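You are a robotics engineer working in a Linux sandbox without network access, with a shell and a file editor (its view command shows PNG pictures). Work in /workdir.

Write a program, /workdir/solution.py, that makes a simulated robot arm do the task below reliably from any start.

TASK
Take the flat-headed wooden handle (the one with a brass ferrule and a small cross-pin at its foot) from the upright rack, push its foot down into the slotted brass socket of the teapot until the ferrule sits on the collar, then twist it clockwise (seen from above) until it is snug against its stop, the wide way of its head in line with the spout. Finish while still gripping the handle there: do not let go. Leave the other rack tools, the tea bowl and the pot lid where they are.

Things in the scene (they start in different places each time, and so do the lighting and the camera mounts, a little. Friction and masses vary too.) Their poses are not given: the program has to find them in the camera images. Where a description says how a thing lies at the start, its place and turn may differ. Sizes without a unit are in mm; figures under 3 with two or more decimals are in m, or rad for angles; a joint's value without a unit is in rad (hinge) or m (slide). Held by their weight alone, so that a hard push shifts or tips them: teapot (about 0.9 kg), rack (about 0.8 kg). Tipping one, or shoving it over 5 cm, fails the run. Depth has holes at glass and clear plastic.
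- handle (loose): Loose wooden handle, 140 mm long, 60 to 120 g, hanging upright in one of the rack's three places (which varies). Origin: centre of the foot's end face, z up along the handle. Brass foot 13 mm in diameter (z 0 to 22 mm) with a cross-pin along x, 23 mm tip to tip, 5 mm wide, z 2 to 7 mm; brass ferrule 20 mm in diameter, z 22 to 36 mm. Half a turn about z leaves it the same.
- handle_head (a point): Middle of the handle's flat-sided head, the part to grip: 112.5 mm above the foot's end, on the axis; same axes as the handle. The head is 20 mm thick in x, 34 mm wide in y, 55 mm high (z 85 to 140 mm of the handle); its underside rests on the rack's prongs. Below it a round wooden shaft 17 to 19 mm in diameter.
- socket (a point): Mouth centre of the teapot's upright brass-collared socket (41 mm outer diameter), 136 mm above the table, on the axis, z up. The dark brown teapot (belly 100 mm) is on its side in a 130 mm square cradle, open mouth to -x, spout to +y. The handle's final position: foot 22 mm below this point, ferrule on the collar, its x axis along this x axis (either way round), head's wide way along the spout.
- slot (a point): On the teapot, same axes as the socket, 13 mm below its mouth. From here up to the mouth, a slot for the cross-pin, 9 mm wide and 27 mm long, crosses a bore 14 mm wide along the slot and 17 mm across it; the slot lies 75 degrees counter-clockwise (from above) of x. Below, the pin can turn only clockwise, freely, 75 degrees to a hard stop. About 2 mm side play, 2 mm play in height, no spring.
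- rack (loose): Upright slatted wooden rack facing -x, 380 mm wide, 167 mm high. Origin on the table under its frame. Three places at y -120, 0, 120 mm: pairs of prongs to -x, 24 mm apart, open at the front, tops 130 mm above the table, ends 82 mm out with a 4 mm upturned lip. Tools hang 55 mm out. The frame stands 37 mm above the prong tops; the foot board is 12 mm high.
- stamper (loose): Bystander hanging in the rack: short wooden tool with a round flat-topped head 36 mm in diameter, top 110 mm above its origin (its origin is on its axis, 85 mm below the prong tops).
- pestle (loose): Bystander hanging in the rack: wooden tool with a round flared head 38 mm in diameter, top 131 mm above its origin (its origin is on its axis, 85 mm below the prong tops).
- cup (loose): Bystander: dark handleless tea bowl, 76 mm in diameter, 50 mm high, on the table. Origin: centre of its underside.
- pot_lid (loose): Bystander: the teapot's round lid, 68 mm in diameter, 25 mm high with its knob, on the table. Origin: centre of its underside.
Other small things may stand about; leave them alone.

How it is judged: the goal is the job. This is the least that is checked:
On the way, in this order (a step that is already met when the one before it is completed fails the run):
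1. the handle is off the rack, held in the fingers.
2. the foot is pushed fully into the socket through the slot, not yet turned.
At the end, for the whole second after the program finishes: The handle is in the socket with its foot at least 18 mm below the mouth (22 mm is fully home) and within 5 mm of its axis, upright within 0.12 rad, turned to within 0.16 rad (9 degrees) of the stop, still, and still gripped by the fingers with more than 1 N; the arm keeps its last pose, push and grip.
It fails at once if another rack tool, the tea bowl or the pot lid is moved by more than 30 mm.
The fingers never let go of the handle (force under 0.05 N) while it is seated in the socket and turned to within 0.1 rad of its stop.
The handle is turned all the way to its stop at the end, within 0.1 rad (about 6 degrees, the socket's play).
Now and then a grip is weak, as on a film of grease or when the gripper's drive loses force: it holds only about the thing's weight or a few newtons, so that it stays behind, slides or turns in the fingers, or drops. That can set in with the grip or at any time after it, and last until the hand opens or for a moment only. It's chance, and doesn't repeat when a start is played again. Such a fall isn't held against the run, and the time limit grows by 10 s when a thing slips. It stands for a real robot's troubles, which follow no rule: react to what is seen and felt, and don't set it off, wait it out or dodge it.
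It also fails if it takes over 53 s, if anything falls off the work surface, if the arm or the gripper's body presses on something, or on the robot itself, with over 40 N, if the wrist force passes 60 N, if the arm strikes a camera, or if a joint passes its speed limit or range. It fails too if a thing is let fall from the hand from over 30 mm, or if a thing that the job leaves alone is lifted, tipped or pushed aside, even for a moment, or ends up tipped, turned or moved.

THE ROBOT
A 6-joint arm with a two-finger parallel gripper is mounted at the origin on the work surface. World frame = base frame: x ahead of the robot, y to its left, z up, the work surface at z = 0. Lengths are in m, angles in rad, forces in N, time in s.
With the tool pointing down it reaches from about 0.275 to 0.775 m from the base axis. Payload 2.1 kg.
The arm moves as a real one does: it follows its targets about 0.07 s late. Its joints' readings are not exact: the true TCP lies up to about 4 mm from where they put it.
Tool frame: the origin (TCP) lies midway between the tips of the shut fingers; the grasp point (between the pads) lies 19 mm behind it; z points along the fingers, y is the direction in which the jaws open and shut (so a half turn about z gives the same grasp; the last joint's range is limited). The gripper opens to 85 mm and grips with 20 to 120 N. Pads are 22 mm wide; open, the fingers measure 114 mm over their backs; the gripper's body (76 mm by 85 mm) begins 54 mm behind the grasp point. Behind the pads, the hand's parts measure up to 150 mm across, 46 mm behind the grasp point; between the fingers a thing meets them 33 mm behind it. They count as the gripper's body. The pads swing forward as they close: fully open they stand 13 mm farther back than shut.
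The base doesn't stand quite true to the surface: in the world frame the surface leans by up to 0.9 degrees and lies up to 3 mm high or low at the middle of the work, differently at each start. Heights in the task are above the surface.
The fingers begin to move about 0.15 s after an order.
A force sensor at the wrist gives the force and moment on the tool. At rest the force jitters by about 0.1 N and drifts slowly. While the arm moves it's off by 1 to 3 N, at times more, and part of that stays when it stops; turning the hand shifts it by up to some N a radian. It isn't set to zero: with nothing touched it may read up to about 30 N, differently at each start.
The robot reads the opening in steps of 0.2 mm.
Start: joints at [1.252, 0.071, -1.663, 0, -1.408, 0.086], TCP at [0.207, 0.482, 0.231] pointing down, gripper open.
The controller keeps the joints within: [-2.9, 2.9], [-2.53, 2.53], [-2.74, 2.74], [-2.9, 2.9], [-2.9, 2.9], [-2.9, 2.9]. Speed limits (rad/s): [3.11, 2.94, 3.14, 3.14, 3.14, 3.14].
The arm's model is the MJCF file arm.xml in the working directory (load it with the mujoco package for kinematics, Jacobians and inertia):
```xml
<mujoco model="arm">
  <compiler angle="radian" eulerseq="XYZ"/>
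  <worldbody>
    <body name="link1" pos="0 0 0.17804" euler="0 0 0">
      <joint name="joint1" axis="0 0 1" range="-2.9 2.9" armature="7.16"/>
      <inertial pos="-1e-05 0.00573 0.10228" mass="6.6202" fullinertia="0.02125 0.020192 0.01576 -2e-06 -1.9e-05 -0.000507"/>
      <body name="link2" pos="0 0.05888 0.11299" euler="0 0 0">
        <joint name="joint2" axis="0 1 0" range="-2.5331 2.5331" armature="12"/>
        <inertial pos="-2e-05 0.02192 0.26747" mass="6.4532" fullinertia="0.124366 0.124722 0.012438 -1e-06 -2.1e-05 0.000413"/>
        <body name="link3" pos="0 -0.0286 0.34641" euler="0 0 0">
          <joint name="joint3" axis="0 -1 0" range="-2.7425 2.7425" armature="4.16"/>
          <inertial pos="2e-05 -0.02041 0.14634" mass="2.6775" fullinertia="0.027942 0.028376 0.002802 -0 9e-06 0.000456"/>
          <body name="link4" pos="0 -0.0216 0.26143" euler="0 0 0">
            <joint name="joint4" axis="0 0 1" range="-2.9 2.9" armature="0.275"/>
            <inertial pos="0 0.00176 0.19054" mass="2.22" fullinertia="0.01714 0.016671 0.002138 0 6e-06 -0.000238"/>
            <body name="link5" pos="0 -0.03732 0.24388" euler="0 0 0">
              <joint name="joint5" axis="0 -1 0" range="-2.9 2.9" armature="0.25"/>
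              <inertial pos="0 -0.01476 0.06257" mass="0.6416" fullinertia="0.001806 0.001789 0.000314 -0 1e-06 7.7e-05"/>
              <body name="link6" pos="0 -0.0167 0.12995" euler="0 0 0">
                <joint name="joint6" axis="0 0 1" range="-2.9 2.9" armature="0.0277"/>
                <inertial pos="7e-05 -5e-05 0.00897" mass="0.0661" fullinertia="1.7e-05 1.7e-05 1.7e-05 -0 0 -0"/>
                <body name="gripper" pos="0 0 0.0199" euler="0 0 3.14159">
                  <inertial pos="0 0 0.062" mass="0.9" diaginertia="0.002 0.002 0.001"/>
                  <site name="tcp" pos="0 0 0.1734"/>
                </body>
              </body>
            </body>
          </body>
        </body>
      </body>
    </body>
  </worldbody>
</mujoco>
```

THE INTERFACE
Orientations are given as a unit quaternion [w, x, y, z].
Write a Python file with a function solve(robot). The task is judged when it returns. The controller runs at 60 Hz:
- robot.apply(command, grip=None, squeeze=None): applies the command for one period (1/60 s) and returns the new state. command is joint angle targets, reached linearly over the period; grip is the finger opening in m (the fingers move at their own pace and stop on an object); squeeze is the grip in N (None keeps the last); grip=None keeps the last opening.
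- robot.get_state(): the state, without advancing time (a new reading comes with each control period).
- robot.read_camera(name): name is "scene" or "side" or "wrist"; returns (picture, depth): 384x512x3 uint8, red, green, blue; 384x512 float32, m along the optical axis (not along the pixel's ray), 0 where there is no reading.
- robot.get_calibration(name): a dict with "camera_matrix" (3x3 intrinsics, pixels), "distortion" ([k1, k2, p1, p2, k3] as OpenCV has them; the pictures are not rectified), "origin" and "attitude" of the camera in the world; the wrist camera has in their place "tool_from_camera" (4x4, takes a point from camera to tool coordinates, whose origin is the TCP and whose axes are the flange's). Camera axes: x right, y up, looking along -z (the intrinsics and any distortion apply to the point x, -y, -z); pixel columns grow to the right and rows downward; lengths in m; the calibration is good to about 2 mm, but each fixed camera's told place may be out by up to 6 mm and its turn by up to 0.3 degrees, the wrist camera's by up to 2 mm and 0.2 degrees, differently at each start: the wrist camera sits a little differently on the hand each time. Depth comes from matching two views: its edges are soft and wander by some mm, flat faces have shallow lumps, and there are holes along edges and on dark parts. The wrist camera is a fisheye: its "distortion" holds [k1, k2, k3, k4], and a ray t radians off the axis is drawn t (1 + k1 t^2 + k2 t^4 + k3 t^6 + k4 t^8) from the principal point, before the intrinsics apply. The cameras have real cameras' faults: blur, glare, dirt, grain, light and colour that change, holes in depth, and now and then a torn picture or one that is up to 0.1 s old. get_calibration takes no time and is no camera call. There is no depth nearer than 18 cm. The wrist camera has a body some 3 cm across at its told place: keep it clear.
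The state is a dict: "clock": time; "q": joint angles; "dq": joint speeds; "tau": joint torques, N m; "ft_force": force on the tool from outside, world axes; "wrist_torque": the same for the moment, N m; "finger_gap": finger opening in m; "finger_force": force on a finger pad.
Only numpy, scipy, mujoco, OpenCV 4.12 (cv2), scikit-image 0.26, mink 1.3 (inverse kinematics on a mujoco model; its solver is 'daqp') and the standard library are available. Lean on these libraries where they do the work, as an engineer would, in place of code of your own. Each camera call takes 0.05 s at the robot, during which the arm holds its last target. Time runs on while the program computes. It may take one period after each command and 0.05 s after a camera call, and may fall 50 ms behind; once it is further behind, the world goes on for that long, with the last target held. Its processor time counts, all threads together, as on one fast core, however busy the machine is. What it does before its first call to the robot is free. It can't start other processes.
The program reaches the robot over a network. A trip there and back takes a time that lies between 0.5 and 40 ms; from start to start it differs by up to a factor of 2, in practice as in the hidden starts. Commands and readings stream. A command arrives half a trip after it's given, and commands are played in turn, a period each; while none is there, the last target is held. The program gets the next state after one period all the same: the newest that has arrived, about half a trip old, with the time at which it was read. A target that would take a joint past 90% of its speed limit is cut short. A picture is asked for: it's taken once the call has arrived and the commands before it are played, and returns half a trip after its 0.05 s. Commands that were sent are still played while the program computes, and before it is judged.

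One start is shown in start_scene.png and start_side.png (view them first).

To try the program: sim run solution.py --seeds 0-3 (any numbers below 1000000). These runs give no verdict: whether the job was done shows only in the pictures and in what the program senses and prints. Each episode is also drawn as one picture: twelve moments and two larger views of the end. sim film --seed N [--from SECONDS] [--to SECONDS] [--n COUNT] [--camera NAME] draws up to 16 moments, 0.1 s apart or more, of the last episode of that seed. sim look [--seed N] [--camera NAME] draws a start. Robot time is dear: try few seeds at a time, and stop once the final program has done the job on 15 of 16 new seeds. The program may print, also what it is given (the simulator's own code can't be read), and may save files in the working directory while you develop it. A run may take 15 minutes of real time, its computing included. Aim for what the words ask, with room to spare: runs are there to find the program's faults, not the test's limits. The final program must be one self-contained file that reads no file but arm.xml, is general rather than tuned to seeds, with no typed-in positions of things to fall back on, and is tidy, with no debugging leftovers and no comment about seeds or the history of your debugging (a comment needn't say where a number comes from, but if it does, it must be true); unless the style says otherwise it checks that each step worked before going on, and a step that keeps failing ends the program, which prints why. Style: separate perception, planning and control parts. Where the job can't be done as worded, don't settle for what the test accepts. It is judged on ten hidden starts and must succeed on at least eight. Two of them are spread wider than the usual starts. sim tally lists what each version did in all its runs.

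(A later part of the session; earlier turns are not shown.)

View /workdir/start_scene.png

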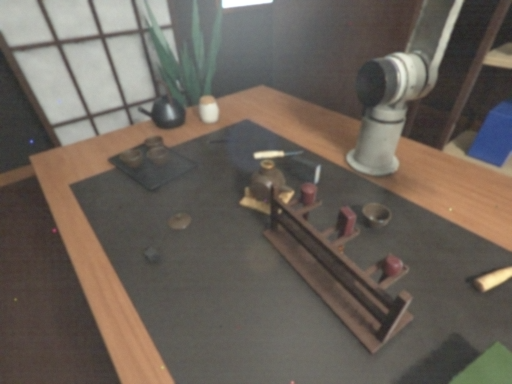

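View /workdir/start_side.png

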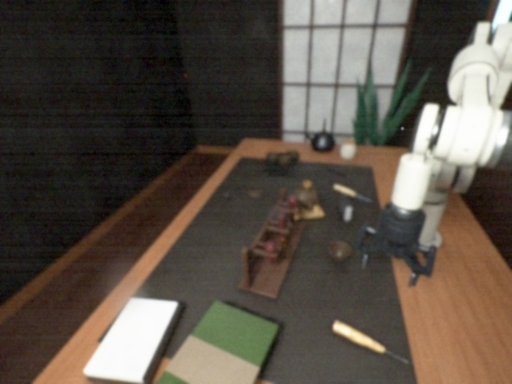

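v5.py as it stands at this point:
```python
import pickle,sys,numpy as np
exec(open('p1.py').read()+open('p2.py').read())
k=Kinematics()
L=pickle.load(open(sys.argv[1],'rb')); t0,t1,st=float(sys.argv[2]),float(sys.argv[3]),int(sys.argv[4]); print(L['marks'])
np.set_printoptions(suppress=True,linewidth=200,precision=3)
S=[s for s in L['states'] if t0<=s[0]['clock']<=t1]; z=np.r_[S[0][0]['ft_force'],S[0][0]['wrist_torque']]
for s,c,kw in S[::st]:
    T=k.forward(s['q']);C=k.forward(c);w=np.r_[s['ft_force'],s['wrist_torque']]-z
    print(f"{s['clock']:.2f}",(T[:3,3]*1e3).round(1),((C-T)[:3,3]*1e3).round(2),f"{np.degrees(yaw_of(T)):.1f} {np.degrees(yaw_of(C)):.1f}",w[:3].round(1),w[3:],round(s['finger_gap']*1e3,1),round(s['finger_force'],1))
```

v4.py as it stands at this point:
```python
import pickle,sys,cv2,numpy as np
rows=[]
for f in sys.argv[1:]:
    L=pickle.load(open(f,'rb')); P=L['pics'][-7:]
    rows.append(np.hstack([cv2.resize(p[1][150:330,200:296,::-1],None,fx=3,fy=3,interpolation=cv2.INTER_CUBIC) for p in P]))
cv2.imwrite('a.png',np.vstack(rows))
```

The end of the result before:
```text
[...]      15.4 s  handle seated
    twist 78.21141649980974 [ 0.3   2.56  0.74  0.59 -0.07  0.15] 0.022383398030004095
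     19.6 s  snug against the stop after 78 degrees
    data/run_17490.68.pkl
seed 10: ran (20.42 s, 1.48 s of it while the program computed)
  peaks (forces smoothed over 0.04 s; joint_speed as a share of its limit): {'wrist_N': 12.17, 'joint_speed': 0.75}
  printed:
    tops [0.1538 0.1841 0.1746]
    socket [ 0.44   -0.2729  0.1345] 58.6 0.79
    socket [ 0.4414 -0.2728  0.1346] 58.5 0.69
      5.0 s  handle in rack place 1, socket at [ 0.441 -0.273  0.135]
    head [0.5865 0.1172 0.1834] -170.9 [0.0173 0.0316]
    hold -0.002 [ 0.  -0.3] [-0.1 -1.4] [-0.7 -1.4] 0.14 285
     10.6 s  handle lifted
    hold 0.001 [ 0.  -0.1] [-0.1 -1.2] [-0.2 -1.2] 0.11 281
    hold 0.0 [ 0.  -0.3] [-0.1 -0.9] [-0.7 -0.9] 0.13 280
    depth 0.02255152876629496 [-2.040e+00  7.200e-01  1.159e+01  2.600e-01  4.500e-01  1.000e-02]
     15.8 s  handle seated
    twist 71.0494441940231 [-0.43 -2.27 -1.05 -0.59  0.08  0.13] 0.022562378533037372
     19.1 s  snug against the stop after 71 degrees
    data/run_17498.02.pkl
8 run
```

```bash
cd /workdir; python v5.py data/run_17443.32.pkl 14.8 18 4; python v5.py data/run_17498.02.pkl 15.3 20 5; python v4.py data/run_17443.32.pkl data/run_17498.02.pkl data/run_17456.94.pkl
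```

View /workdir/a.png

```text
[]
14.80 [ 489.  -189.6  215.6] [-0.02 -0.01 -0.84] -20.9 -20.9 [0. 0. 0.] [0. 0. 0.] 19.2 78.6
14.87 [ 488.9 -189.6  214.6] [-0.01 -0.02 -0.83] -20.9 -20.9 [-0.  -0.1  0.1] [ 0.007  0.006 -0.009] 19.2 78.6
14.93 [ 488.9 -189.6  213.6] [-0.01 -0.02 -0.83] -20.9 -20.9 [-0.  -0.1 -0.1] [ 0.001 -0.005 -0.004] 19.2 78.6
15.00 [ 488.9 -189.6  212.6] [-0.02 -0.02 -0.84] -20.9 -20.9 [-0.3 -0.1  0.1] [-0.    -0.01  -0.002] 19.2 78.6
15.07 [ 488.9 -189.6  211.6] [-0.02 -0.02 -0.83] -20.9 -20.9 [ 0.2 -0.1  0.1] [-0.005 -0.008 -0.001] 19.2 78.6
15.13 [ 488.9 -189.6  210.6] [-0.02 -0.03 -0.83] -20.9 -20.9 [ 0.5  0.4 -0.1] [ 0.003 -0.011 -0.004] 19.2 78.6
15.20 [ 488.9 -189.6  209.7] [-0.05 -0.   -0.93] -20.9 -20.9 [0.1 0.6 8.4] [ 0.078  0.111 -0.007] 19.2 79.4
15.27 [ 489.  -189.6  209.6] [-0.16  0.02 -0.84] -20.9 -20.9 [-1.7  0.8 12. ] [ 0.164  0.448 -0.003] 19.2 79.9
15.33 [ 489.  -189.6  209.6] [-0.18  0.03 -0.84] -20.9 -20.9 [-2.   0.6 12. ] [ 0.172  0.497 -0.003] 19.2 80.0
15.40 [ 489.  -189.6  209.6] [-0.18  0.04 -0.83] -20.9 -20.9 [-1.7  0.8 12. ] [ 0.176  0.509 -0.001] 19.2 80.0
15.47 [ 489.  -189.7  209.6] [-0.17  0.05 -0.84] -20.9 -20.9 [-1.9  0.6 12.1] [ 0.179  0.502 -0.005] 19.2 80.0
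15.53 [ 489.  -189.6  209.6] [-0.18  0.03 -0.84] -20.9 -21.4 [-1.8  0.6 12.1] [ 0.19   0.501 -0.004] 19.2 80.0
15.60 [ 489.1 -189.7  209.6] [-0.27  0.02 -0.83] -21.6 -22.7 [-1.2  0.9 11.4] [0.216 0.339 0.003] 19.2 80.0
15.67 [ 489.2 -189.7  209.6] [-0.41  0.02 -0.84] -23.0 -24.7 [-0.7  1.1 12.1] [0.234 0.172 0.01 ] 19.2 80.1
15.73 [ 489.3 -189.7  209.6] [-0.52  0.01 -0.84] -25.1 -27.3 [-0.4  1.2 12.3] [0.257 0.028 0.006] 19.2 80.3
15.80 [ 489.4 -189.7  209.6] [-0.59 -0.01 -0.84] -27.7 -30.3 [ 0.3  0.3 12.2] [ 0.265 -0.084  0.018] 19.2 80.3
15.87 [ 489.4 -189.8  209.6] [-0.58  0.   -0.84] -30.7 -33.4 [ 0.3  0.2 11.9] [ 0.296 -0.124  0.021] 19.2 80.3
15.93 [ 489.4 -189.8  209.6] [-0.56 -0.02 -0.85] -33.7 -36.4 [-0.4  0.4 11.9] [ 0.293 -0.117  0.026] 19.2 80.3
16.00 [ 489.4 -189.8  209.6] [-0.52 -0.02 -0.84] -36.7 -39.5 [ 0.1  0.2 12.4] [ 0.287 -0.129  0.031] 19.2 80.3
16.07 [ 489.4 -189.8  209.6] [-0.5  -0.04 -0.85] -39.8 -42.5 [-0.4  0.7 12.3] [ 0.292 -0.12   0.029] 19.2 80.3
16.13 [ 489.4 -189.8  209.6] [-0.46 -0.04 -0.85] -42.9 -45.6 [-0.6  0.1 12.8] [ 0.295 -0.102  0.054] 19.2 80.3
16.20 [ 489.4 -189.8  209.6] [-0.44 -0.03 -0.84] -45.9 -48.6 [-0.2 -0.6 12.3] [ 0.29  -0.119  0.066] 19.2 80.3
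16.27 [ 489.4 -189.9  209.6] [-0.41 -0.04 -0.85] -49.0 -51.7 [ 0.1 -0.3 11.8] [ 0.288 -0.105  0.071] 19.2 80.3
16.33 [ 489.4 -189.9  209.6] [-0.4  -0.05 -0.85] -52.0 -54.8 [-0.5 -0.2 11.6] [ 0.295 -0.092  0.084] 19.2 80.3
16.40 [ 489.4 -189.9  209.6] [-0.38 -0.05 -0.85] -55.1 -57.8 [-0.1 -0.4 12.5] [ 0.295 -0.103  0.117] 19.2 80.3
16.47 [ 489.4 -189.9  209.6] [-0.37 -0.06 -0.84] -58.1 -60.9 [-0.2 -0.1 11.8] [ 0.297 -0.098  0.131] 19.2 80.3
16.53 [ 489.4 -189.9  209.6] [-0.37 -0.05 -0.86] -61.2 -63.9 [-1.  -0.7 12.8] [ 0.3   -0.074  0.153] 19.2 80.3
16.60 [ 489.4 -189.9  209.6] [-0.35 -0.05 -0.84] -64.3 -67.0 [-0.6 -0.7 12. ] [ 0.311 -0.076  0.18 ] 19.2 80.3
16.67 [ 489.4 -189.9  209.6] [-0.36 -0.04 -0.85] -67.3 -70.0 [-0.7 -0.7 12.4] [ 0.323 -0.055  0.198] 19.2 80.3
16.73 [ 489.4 -189.9  209.6] [-0.36 -0.03 -0.85] -70.4 -73.1 [-1.  -0.6 12. ] [ 0.31  -0.051  0.232] 19.2 80.3
16.80 [ 489.4 -189.9  209.6] [-0.35 -0.01 -0.84] -73.4 -76.1 [-1.6 -0.4 12.4] [ 0.328 -0.036  0.263] 19.2 80.3
16.87 [ 489.4 -189.9  209.6] [-0.36 -0.   -0.84] -76.5 -79.0 [-1.5 -0.1 12.8] [ 0.347 -0.019  0.297] 19.2 80.3
16.93 [ 489.4 -189.9  209.6] [-0.35  0.03 -0.85] -79.2 -81.2 [-1.8 -0.3 12.9] [ 0.362 -0.01   0.322] 19.2 80.3
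17.00 [ 489.4 -189.9  209.6] [-0.33  0.05 -0.85] -81.3 -82.8 [-2.1 -0.8 12.1] [ 0.365 -0.017  0.337] 19.2 80.3
17.07 [ 489.4 -189.9  209.6] [-0.32  0.05 -0.85] -82.6 -83.1 [-2.  -0.6 12.6] [0.375 0.006 0.358] 19.2 80.3
17.13 [ 489.4 -189.9  209.6] [-0.31  0.06 -0.84] -83.0 -83.1 [-2.2 -0.2 12.4] [ 0.381 -0.008  0.356] 19.2 80.3
17.20 [ 489.4 -189.9  209.6] [-0.32  0.05 -0.85] -83.0 -83.1 [-2.  -0.5 12.4] [0.372 0.002 0.358] 19.2 80.3
17.27 [ 489.4 -189.9  209.6] [-0.33  0.05 -0.86] -83.0 -83.1 [-2.  -0.4 12.4] [0.384 0.007 0.352] 19.2 80.3
17.33 [ 489.4 -189.9  209.6] [-0.33  0.06 -0.84] -83.0 -83.1 [-2.  -0.2 12.4] [0.375 0.002 0.356] 19.2 80.3
17.40 [ 489.4 -189.9  209.6] [-0.31  0.06 -0.85] -83.0 -83.1 [-2.1 -0.5 12.4] [0.379 0.004 0.355] 19.2 80.3
17.47 [ 489.4 -189.9  209.6] [-0.32  0.05 -0.85] -83.0 -83.1 [-2.  -0.5 12.4] [0.382 0.001 0.355] 19.2 80.3
17.53 [ 489.4 -189.9  209.6] [-0.32  0.05 -0.85] -83.0 -83.1 [-1.7 -0.  12.4] [ 0.383 -0.001  0.356] 19.2 80.3
17.60 [ 489.4 -189.9  209.6] [-0.32  0.06 -0.85] -83.0 -83.1 [-2.2 -0.5 12.4] [ 0.371 -0.005  0.363] 19.2 80.3
17.67 [ 489.4 -189.9  209.6] [-0.32  0.07 -0.86] -83.0 -83.1 [-2.  -0.4 12.3] [ 0.381 -0.005  0.347] 19.2 80.3
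17.73 [ 489.4 -189.9  209.6] [-0.33  0.05 -0.85] -83.0 -83.1 [-1.9 -0.4 12.2] [0.374 0.002 0.35 ] 19.2 80.3
17.80 [ 489.4 -189.9  209.6] [-0.31  0.05 -0.83] -83.0 -83.1 [-1.8 -0.4 12.4] [0.384 0.006 0.355] 19.2 80.3
17.87 [ 489.4 -189.9  209.6] [-0.32  0.05 -0.85] -83.0 -83.1 [-2.  -0.5 12.1] [ 0.38  -0.     0.352] 19.2 80.3
17.93 [ 489.4 -189.9  209.6] [-0.31  0.05 -0.84] -83.0 -83.1 [-2.1 -0.4 12.4] [ 0.382 -0.004  0.353] 19.2 80.3
18.00 [ 489.4 -189.9  209.6] [-0.32  0.04 -0.85] -83.0 -83.1 [-2.1 -0.4 12.4] [0.372 0.001 0.353] 19.2 80.3
[]
15.31 [ 444.1 -275.2  213. ] [-0.02 -0.   -0.84] -31.5 -31.5 [0. 0. 0.] [0. 0. 0.] 19.2 78.0
15.39 [ 444.  -275.2  211.7] [-0.02 -0.01 -0.84] -31.5 -31.5 [ 0.5 -0.1  0.2] [0.011 0.002 0.005] 19.2 78.0
15.47 [ 444.  -275.2  210.5] [-0.02 -0.   -0.84] -31.5 -31.5 [ 0.5 -0.1 -0.2] [ 0.008 -0.001 -0.004] 19.2 78.0
15.56 [ 444.  -275.2  209.2] [-0.01 -0.02 -0.83] -31.5 -31.5 [ 0.4 -0.2  0.1] [ 0.013 -0.006  0.003] 19.2 78.0
15.64 [ 444.  -275.2  208. ] [-0.01 -0.01 -0.81] -31.5 -31.5 [ 0.  -0.3  0.3] [ 0.008  0.002 -0.005] 19.2 78.0
15.72 [ 444.1 -275.3  207.3] [-0.12  0.09 -0.95] -31.5 -31.5 [-1.5  0.6 12. ] [0.222 0.429 0.008] 19.2 79.4
15.81 [ 444.2 -275.3  207.3] [-0.23  0.12 -0.95] -31.5 -31.5 [-1.5  0.6 12.1] [ 0.254  0.472 -0.009] 19.2 79.4
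15.89 [ 444.2 -275.3  207.3] [-0.23  0.13 -0.94] -31.5 -31.5 [-1.6  0.7 12. ] [0.256 0.459 0.002] 19.2 79.4
15.97 [ 444.2 -275.3  207.3] [-0.24  0.13 -0.96] -31.5 -31.5 [-1.6  0.8 12.2] [0.252 0.462 0.003] 19.2 79.4
16.06 [ 444.2 -275.3  207.3] [-0.29  0.14 -0.95] -31.8 -32.6 [-1.   0.8 12.4] [0.253 0.321 0.005] 19.2 79.4
16.14 [ 444.4 -275.4  207.3] [-0.49  0.21 -0.95] -33.2 -34.7 [ 0.   0.7 12.3] [ 0.266  0.106 -0.001] 19.2 79.6
16.23 [ 444.5 -275.4  207.3] [-0.62  0.26 -0.95] -35.7 -37.9 [ 0.5  0.3 12.5] [ 0.253 -0.033 -0.025] 19.2 79.6
16.31 [ 444.5 -275.5  207.3] [-0.69  0.3  -0.95] -39.1 -41.7 [ 0.3  1.  11.8] [ 0.279 -0.106 -0.053] 19.2 79.7
16.39 [ 444.6 -275.5  207.3] [-0.72  0.32 -0.94] -42.8 -45.5 [ 1.   0.8 12.2] [ 0.295 -0.132 -0.07 ] 19.2 79.7
16.48 [ 444.6 -275.5  207.3] [-0.73  0.33 -0.95] -46.6 -49.3 [ 1.1  0.6 12.1] [ 0.301 -0.126 -0.098] 19.2 79.7
16.56 [ 444.6 -275.4  207.3] [-0.74  0.33 -0.95] -50.4 -53.1 [ 1.2  0.5 12.5] [ 0.341 -0.127 -0.106] 19.2 79.7
16.64 [ 444.6 -275.4  207.3] [-0.75  0.34 -0.94] -54.3 -56.9 [ 1.   0.2 12.6] [ 0.363 -0.112 -0.116] 19.2 79.7
16.73 [ 444.7 -275.4  207.3] [-0.75  0.36 -0.94] -58.1 -60.8 [ 1.4  0.3 12.2] [ 0.389 -0.108 -0.134] 19.2 79.7
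16.81 [ 444.7 -275.3  207.3] [-0.77  0.37 -0.96] -61.9 -64.6 [ 1.3  0.5 12.1] [ 0.407 -0.101 -0.134] 19.2 79.7
16.89 [ 444.7 -275.3  207.3] [-0.78  0.4  -0.95] -65.7 -68.4 [ 1.1 -0.5 11.9] [ 0.438 -0.113 -0.121] 19.2 79.7
16.98 [ 444.7 -275.2  207.3] [-0.79  0.42 -0.94] -69.5 -72.2 [ 1.3 -1.  11.8] [ 0.471 -0.109 -0.117] 19.2 79.7
17.06 [ 444.8 -275.2  207.3] [-0.79  0.43 -0.93] -73.4 -76.0 [ 0.9 -0.1 12.7] [ 0.484 -0.11  -0.112] 19.2 79.7
17.14 [ 444.8 -275.1  207.3] [-0.79  0.46 -0.92] -77.2 -79.9 [ 1.  -0.6 13.3] [ 0.512 -0.105 -0.083] 19.2 79.7
17.23 [ 444.8 -275.   207.3] [-0.8   0.48 -0.93] -81.0 -83.7 [ 1.3 -0.5 13.5] [ 0.525 -0.118 -0.068] 19.2 79.7
17.31 [ 444.9 -274.9  207.3] [-0.79  0.49 -0.93] -84.8 -87.5 [ 0.6 -0.8 12.8] [ 0.547 -0.133 -0.048] 19.2 79.7
17.39 [ 444.9 -274.8  207.3] [-0.76  0.48 -0.92] -88.5 -90.8 [ 1.2 -1.5 13.2] [ 0.567 -0.121 -0.025] 19.2 79.7
17.48 [ 445.  -274.7  207.3] [-0.75  0.48 -0.91] -91.5 -93.1 [ 1.5 -1.5 13. ] [ 0.565 -0.108 -0.003] 19.2 79.7
17.56 [ 445.  -274.7  207.3] [-0.73  0.46 -0.93] -93.4 -94.0 [ 1.3 -1.1 12.8] [ 0.559 -0.094  0.014] 19.2 79.7
17.64 [ 445.  -274.6  207.3] [-0.75  0.43 -0.92] -93.9 -94.0 [ 0.8 -1.4 13.2] [ 0.535 -0.071  0.021] 19.2 79.8
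17.73 [ 445.  -274.6  207.3] [-0.76  0.42 -0.92] -94.0 -94.0 [ 0.8 -1.5 13.2] [ 0.541 -0.077  0.023] 19.2 79.8
17.81 [ 445.  -274.6  207.3] [-0.76  0.42 -0.92] -94.0 -94.0 [ 1.  -1.8 13.3] [ 0.532 -0.081  0.015] 19.2 79.8
17.89 [ 445.  -274.6  207.3] [-0.77  0.43 -0.93] -94.1 -94.5 [ 1.2 -1.9 12.9] [ 0.558 -0.093  0.017] 19.2 79.7
17.98 [ 445.  -274.6  207.3] [-0.78  0.44 -0.93] -94.7 -95.2 [ 1.4 -1.6 13.4] [ 0.603 -0.142  0.035] 19.2 79.7
18.06 [ 445.  -274.6  207.3] [-0.79  0.45 -0.93] -95.4 -95.9 [ 1.5 -1.2 13.1] [ 0.635 -0.166  0.042] 19.2 79.7
18.14 [ 445.1 -274.6  207.3] [-0.8   0.45 -0.93] -96.2 -96.7 [ 0.9 -1.3 13.3] [ 0.641 -0.154  0.045] 19.2 79.7
18.23 [ 445.1 -274.6  207.3] [-0.82  0.44 -0.93] -96.9 -97.4 [ 1.1 -1.7 13. ] [ 0.613 -0.131  0.055] 19.2 79.8
18.31 [ 445.1 -274.6  207.3] [-0.82  0.46 -0.92] -97.6 -98.1 [ 0.9 -1.5 13. ] [ 0.57  -0.135  0.059] 19.2 79.8
18.39 [ 445.  -274.6  207.3] [-0.82  0.47 -0.93] -98.3 -98.8 [ 1.3 -1.8 13. ] [ 0.456 -0.158  0.073] 19.2 79.8
18.48 [ 445.  -274.6  207.3] [-0.8   0.49 -0.92] -99.0 -99.5 [ 0.9 -2.6 12.8] [ 0.329 -0.107  0.089] 19.2 79.8
18.56 [ 445.  -274.6  207.3] [-0.78  0.55 -0.93] -99.7 -100.2 [ 0.6 -3.  12.5] [ 0.271 -0.094  0.109] 19.2 79.8
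18.64 [ 445.  -274.7  207.3] [-0.76  0.61 -0.93] -100.4 -101.0 [ 0.6 -3.2 12.2] [ 0.193 -0.08   0.114] 19.2 79.7
18.73 [ 444.9 -274.7  207.3] [-0.74  0.65 -0.93] -101.2 -101.7 [ 0.8 -3.2 12.3] [ 0.107 -0.054  0.131] 19.2 79.7
18.81 [ 444.9 -274.8  207.3] [-0.73  0.67 -0.93] -101.9 -102.4 [ 0.6 -3.6 12.2] [ 0.02  -0.027  0.138] 19.2 79.7
18.89 [ 444.9 -274.8  207.3] [-0.72  0.71 -0.93] -102.4 -102.5 [ 0.4 -4.1 12.2] [-0.048 -0.001  0.145] 19.2 79.7
18.98 [ 444.9 -274.8  207.3] [-0.7   0.71 -0.93] -102.5 -102.5 [ 0.2 -3.8 11.9] [-0.045 -0.001  0.146] 19.2 79.7
19.06 [ 444.9 -274.8  207.3] [-0.7   0.72 -0.93] -102.5 -102.5 [ 0.3 -3.7 11.9] [-0.045 -0.005  0.154] 19.2 79.7
```

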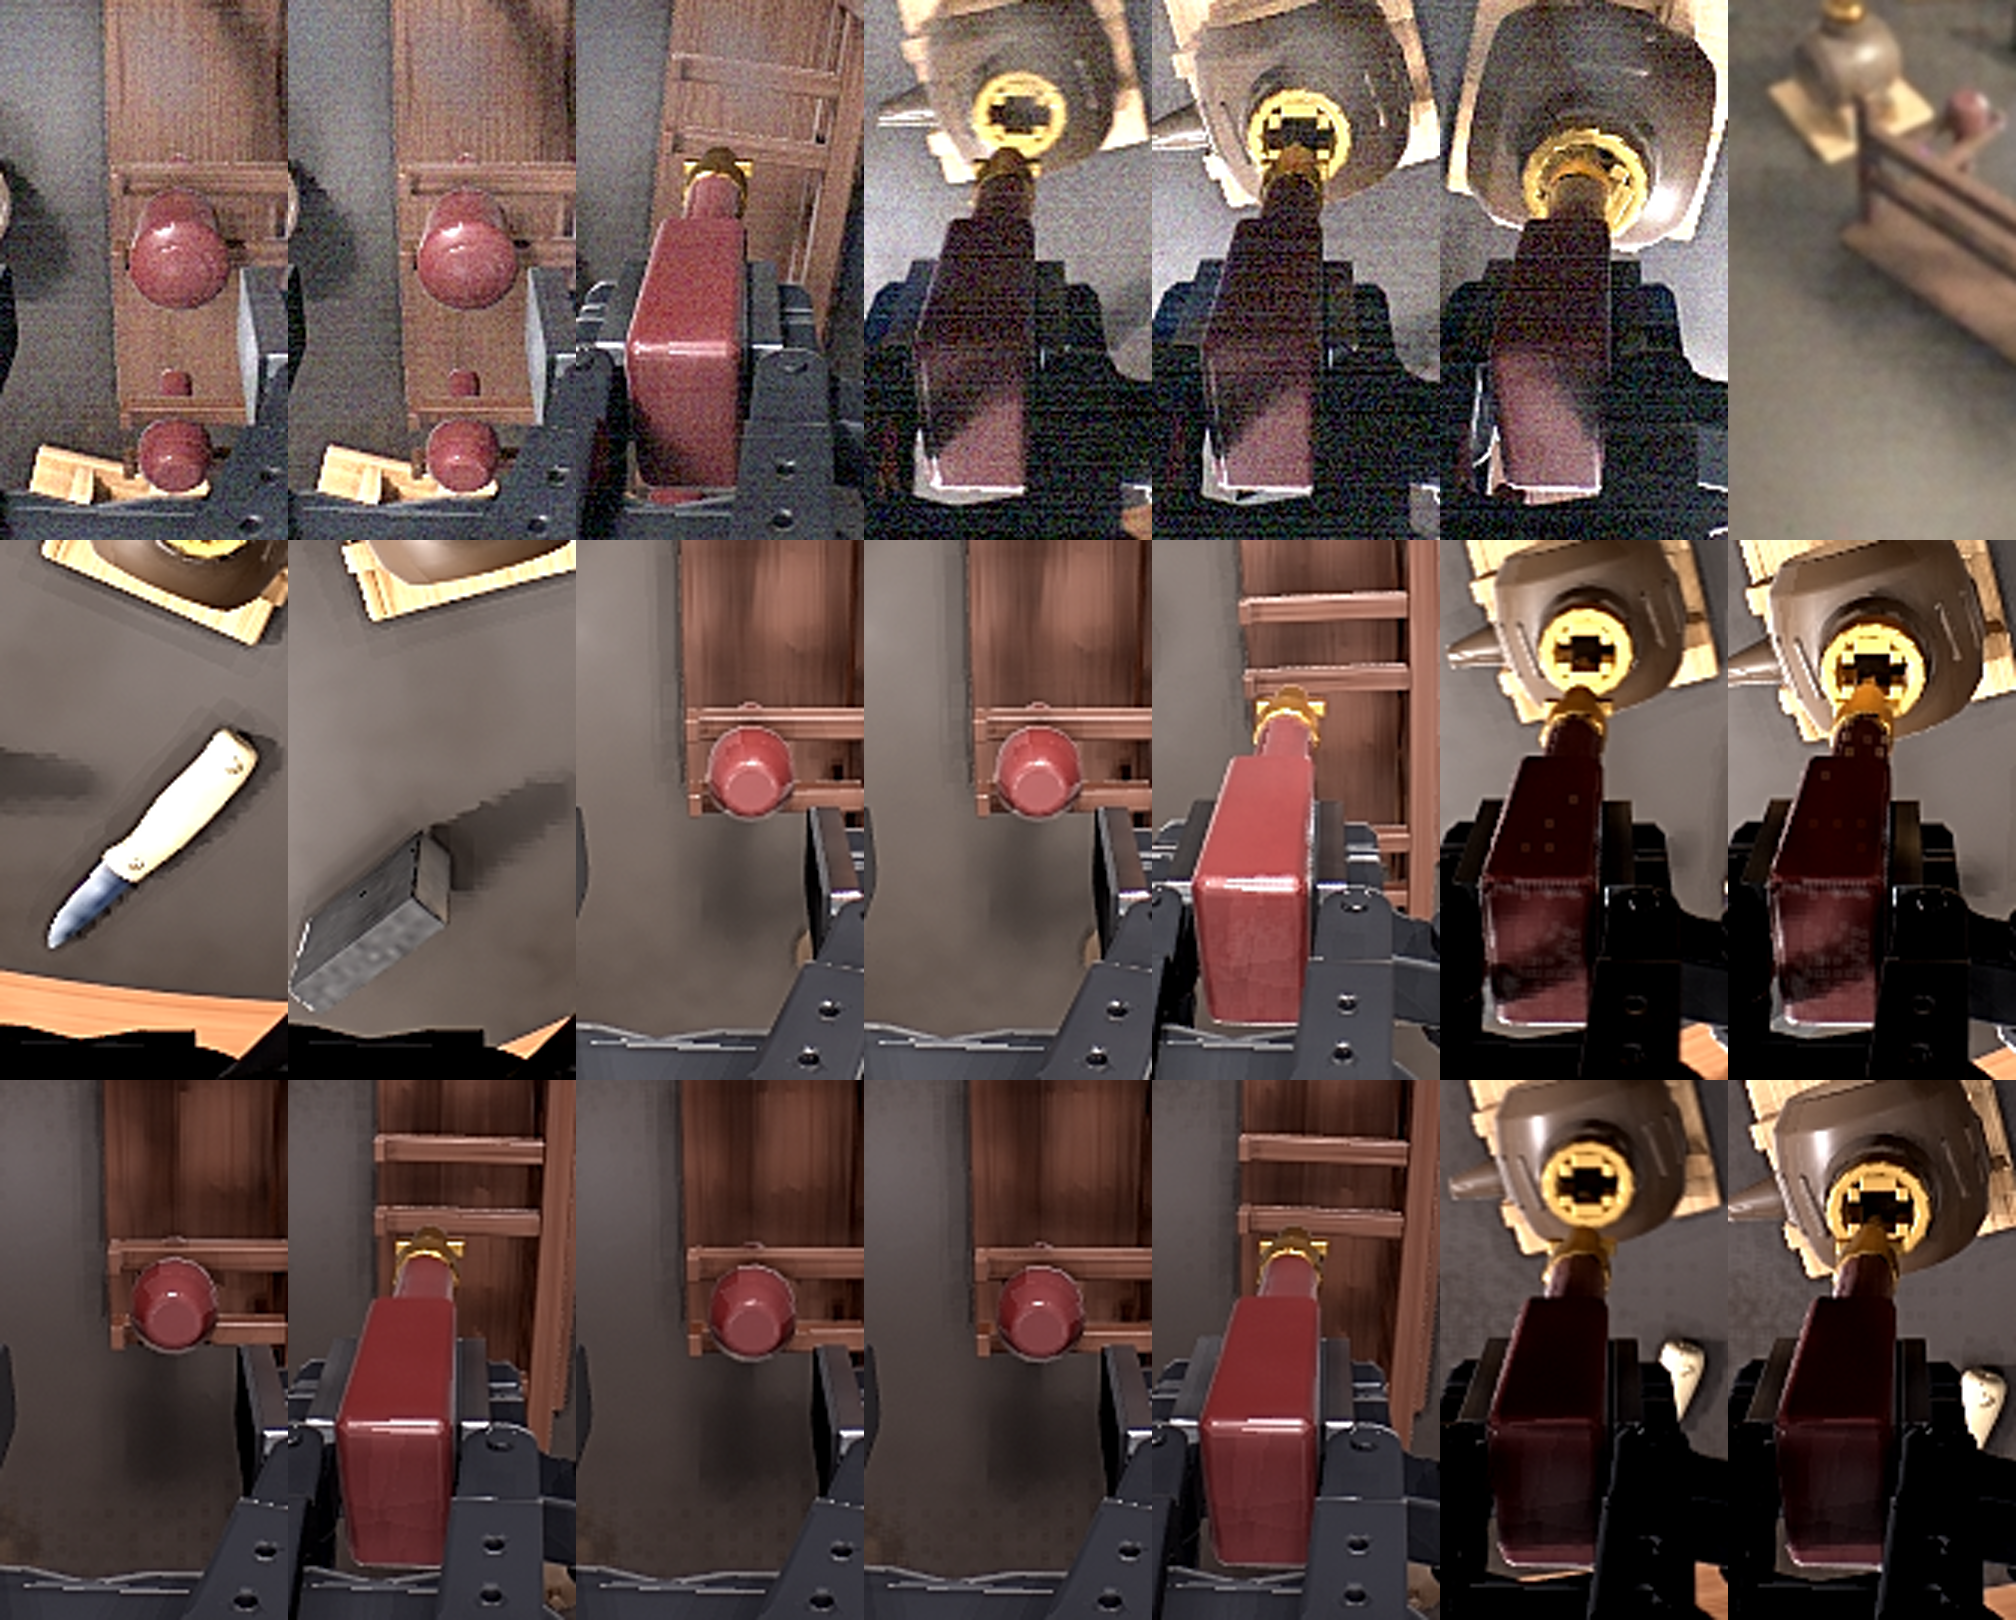

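```bash
cd /workdir; cat > v7.py <<'E'
import pickle,sys,numpy as np
exec(open('p1.py').read()+open('p2.py').read())
k=Kinematics();ims=[]
for f in sys.argv[1:]:
    L=pickle.load(open(f,'rb'));S=L['states']
    z=np.array([k.forward(s[1])[2,3] for s in S[-600:]]);S=S[-600:]
    i0=np.nonzero(z<z[-1]+.002)[0][0]-8;S=S[i0:]
    a=np.degrees(np.unwrap([yaw_of(k.forward(s[0]['q'])) for s in S]));a=a[0]-a
    W=np.array([s[0]['wrist_torque'] for s in S]);W-=W[0]
    g=np.full((400,480,3),255,np.uint8)
    for d in range(0,91,15):cv2.line(g,(20+d*5,0),(20+d*5,400),(200,200,200))
    for m in np.arange(-.8,.9,.2):cv2.line(g,(0,int(200-m*250)),(480,int(200-m*250)),(220,220,220))
    for j,c in enumerate([(0,0,255),(0,160,0),(255,0,0)]): cv2.polylines(g,[np.c_[20+a*5,200-W[:,j]*250].astype(np.int32)],False,c)
    cv2.putText(g,f[-12:],(5,15),0,.5,(0,0,0));ims.append(g)
while len(ims)%4:ims.append(ims[0]*0)
cv2.imwrite('a.png',np.vstack([np.hstack(ims[i:i+4]) for i in range(0,len(ims),4)]))
E
python v7.py data/run_* old/run_*
```

View /workdir/a.png

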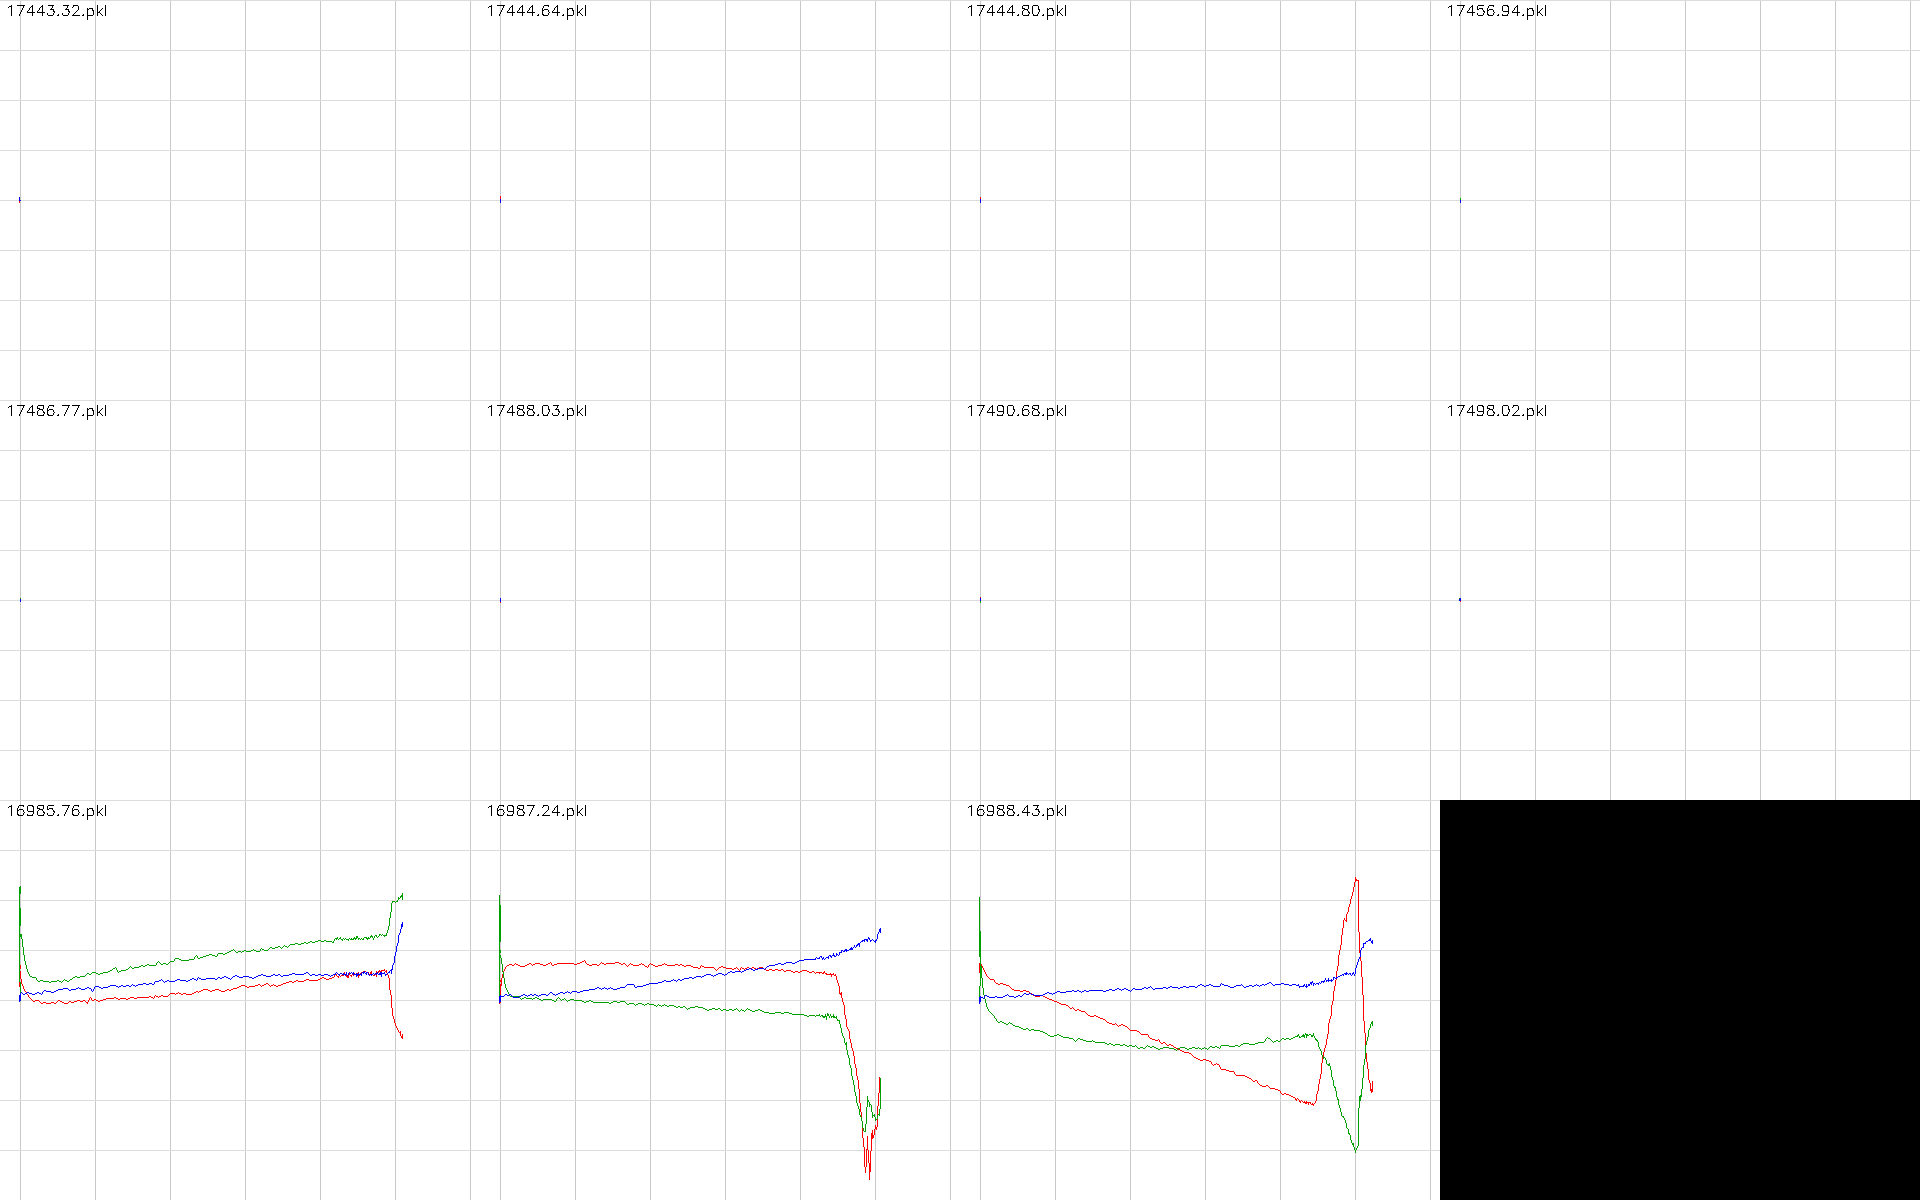

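```bash
cd /workdir; sed -i 's/for s in S\[-600:\]\]);S=S\[-600:\]/for s in S[-400:]]);S=S[-400:]/; s/i0=np.nonzero(z<z\[-1\]+.002)\[0\]\[0\]-8/i0=max(0,np.nonzero(z<z[-1]+.002)[0][0]-8)/' v7.py; python v7.py data/run_*
```

View /workdir/a.png

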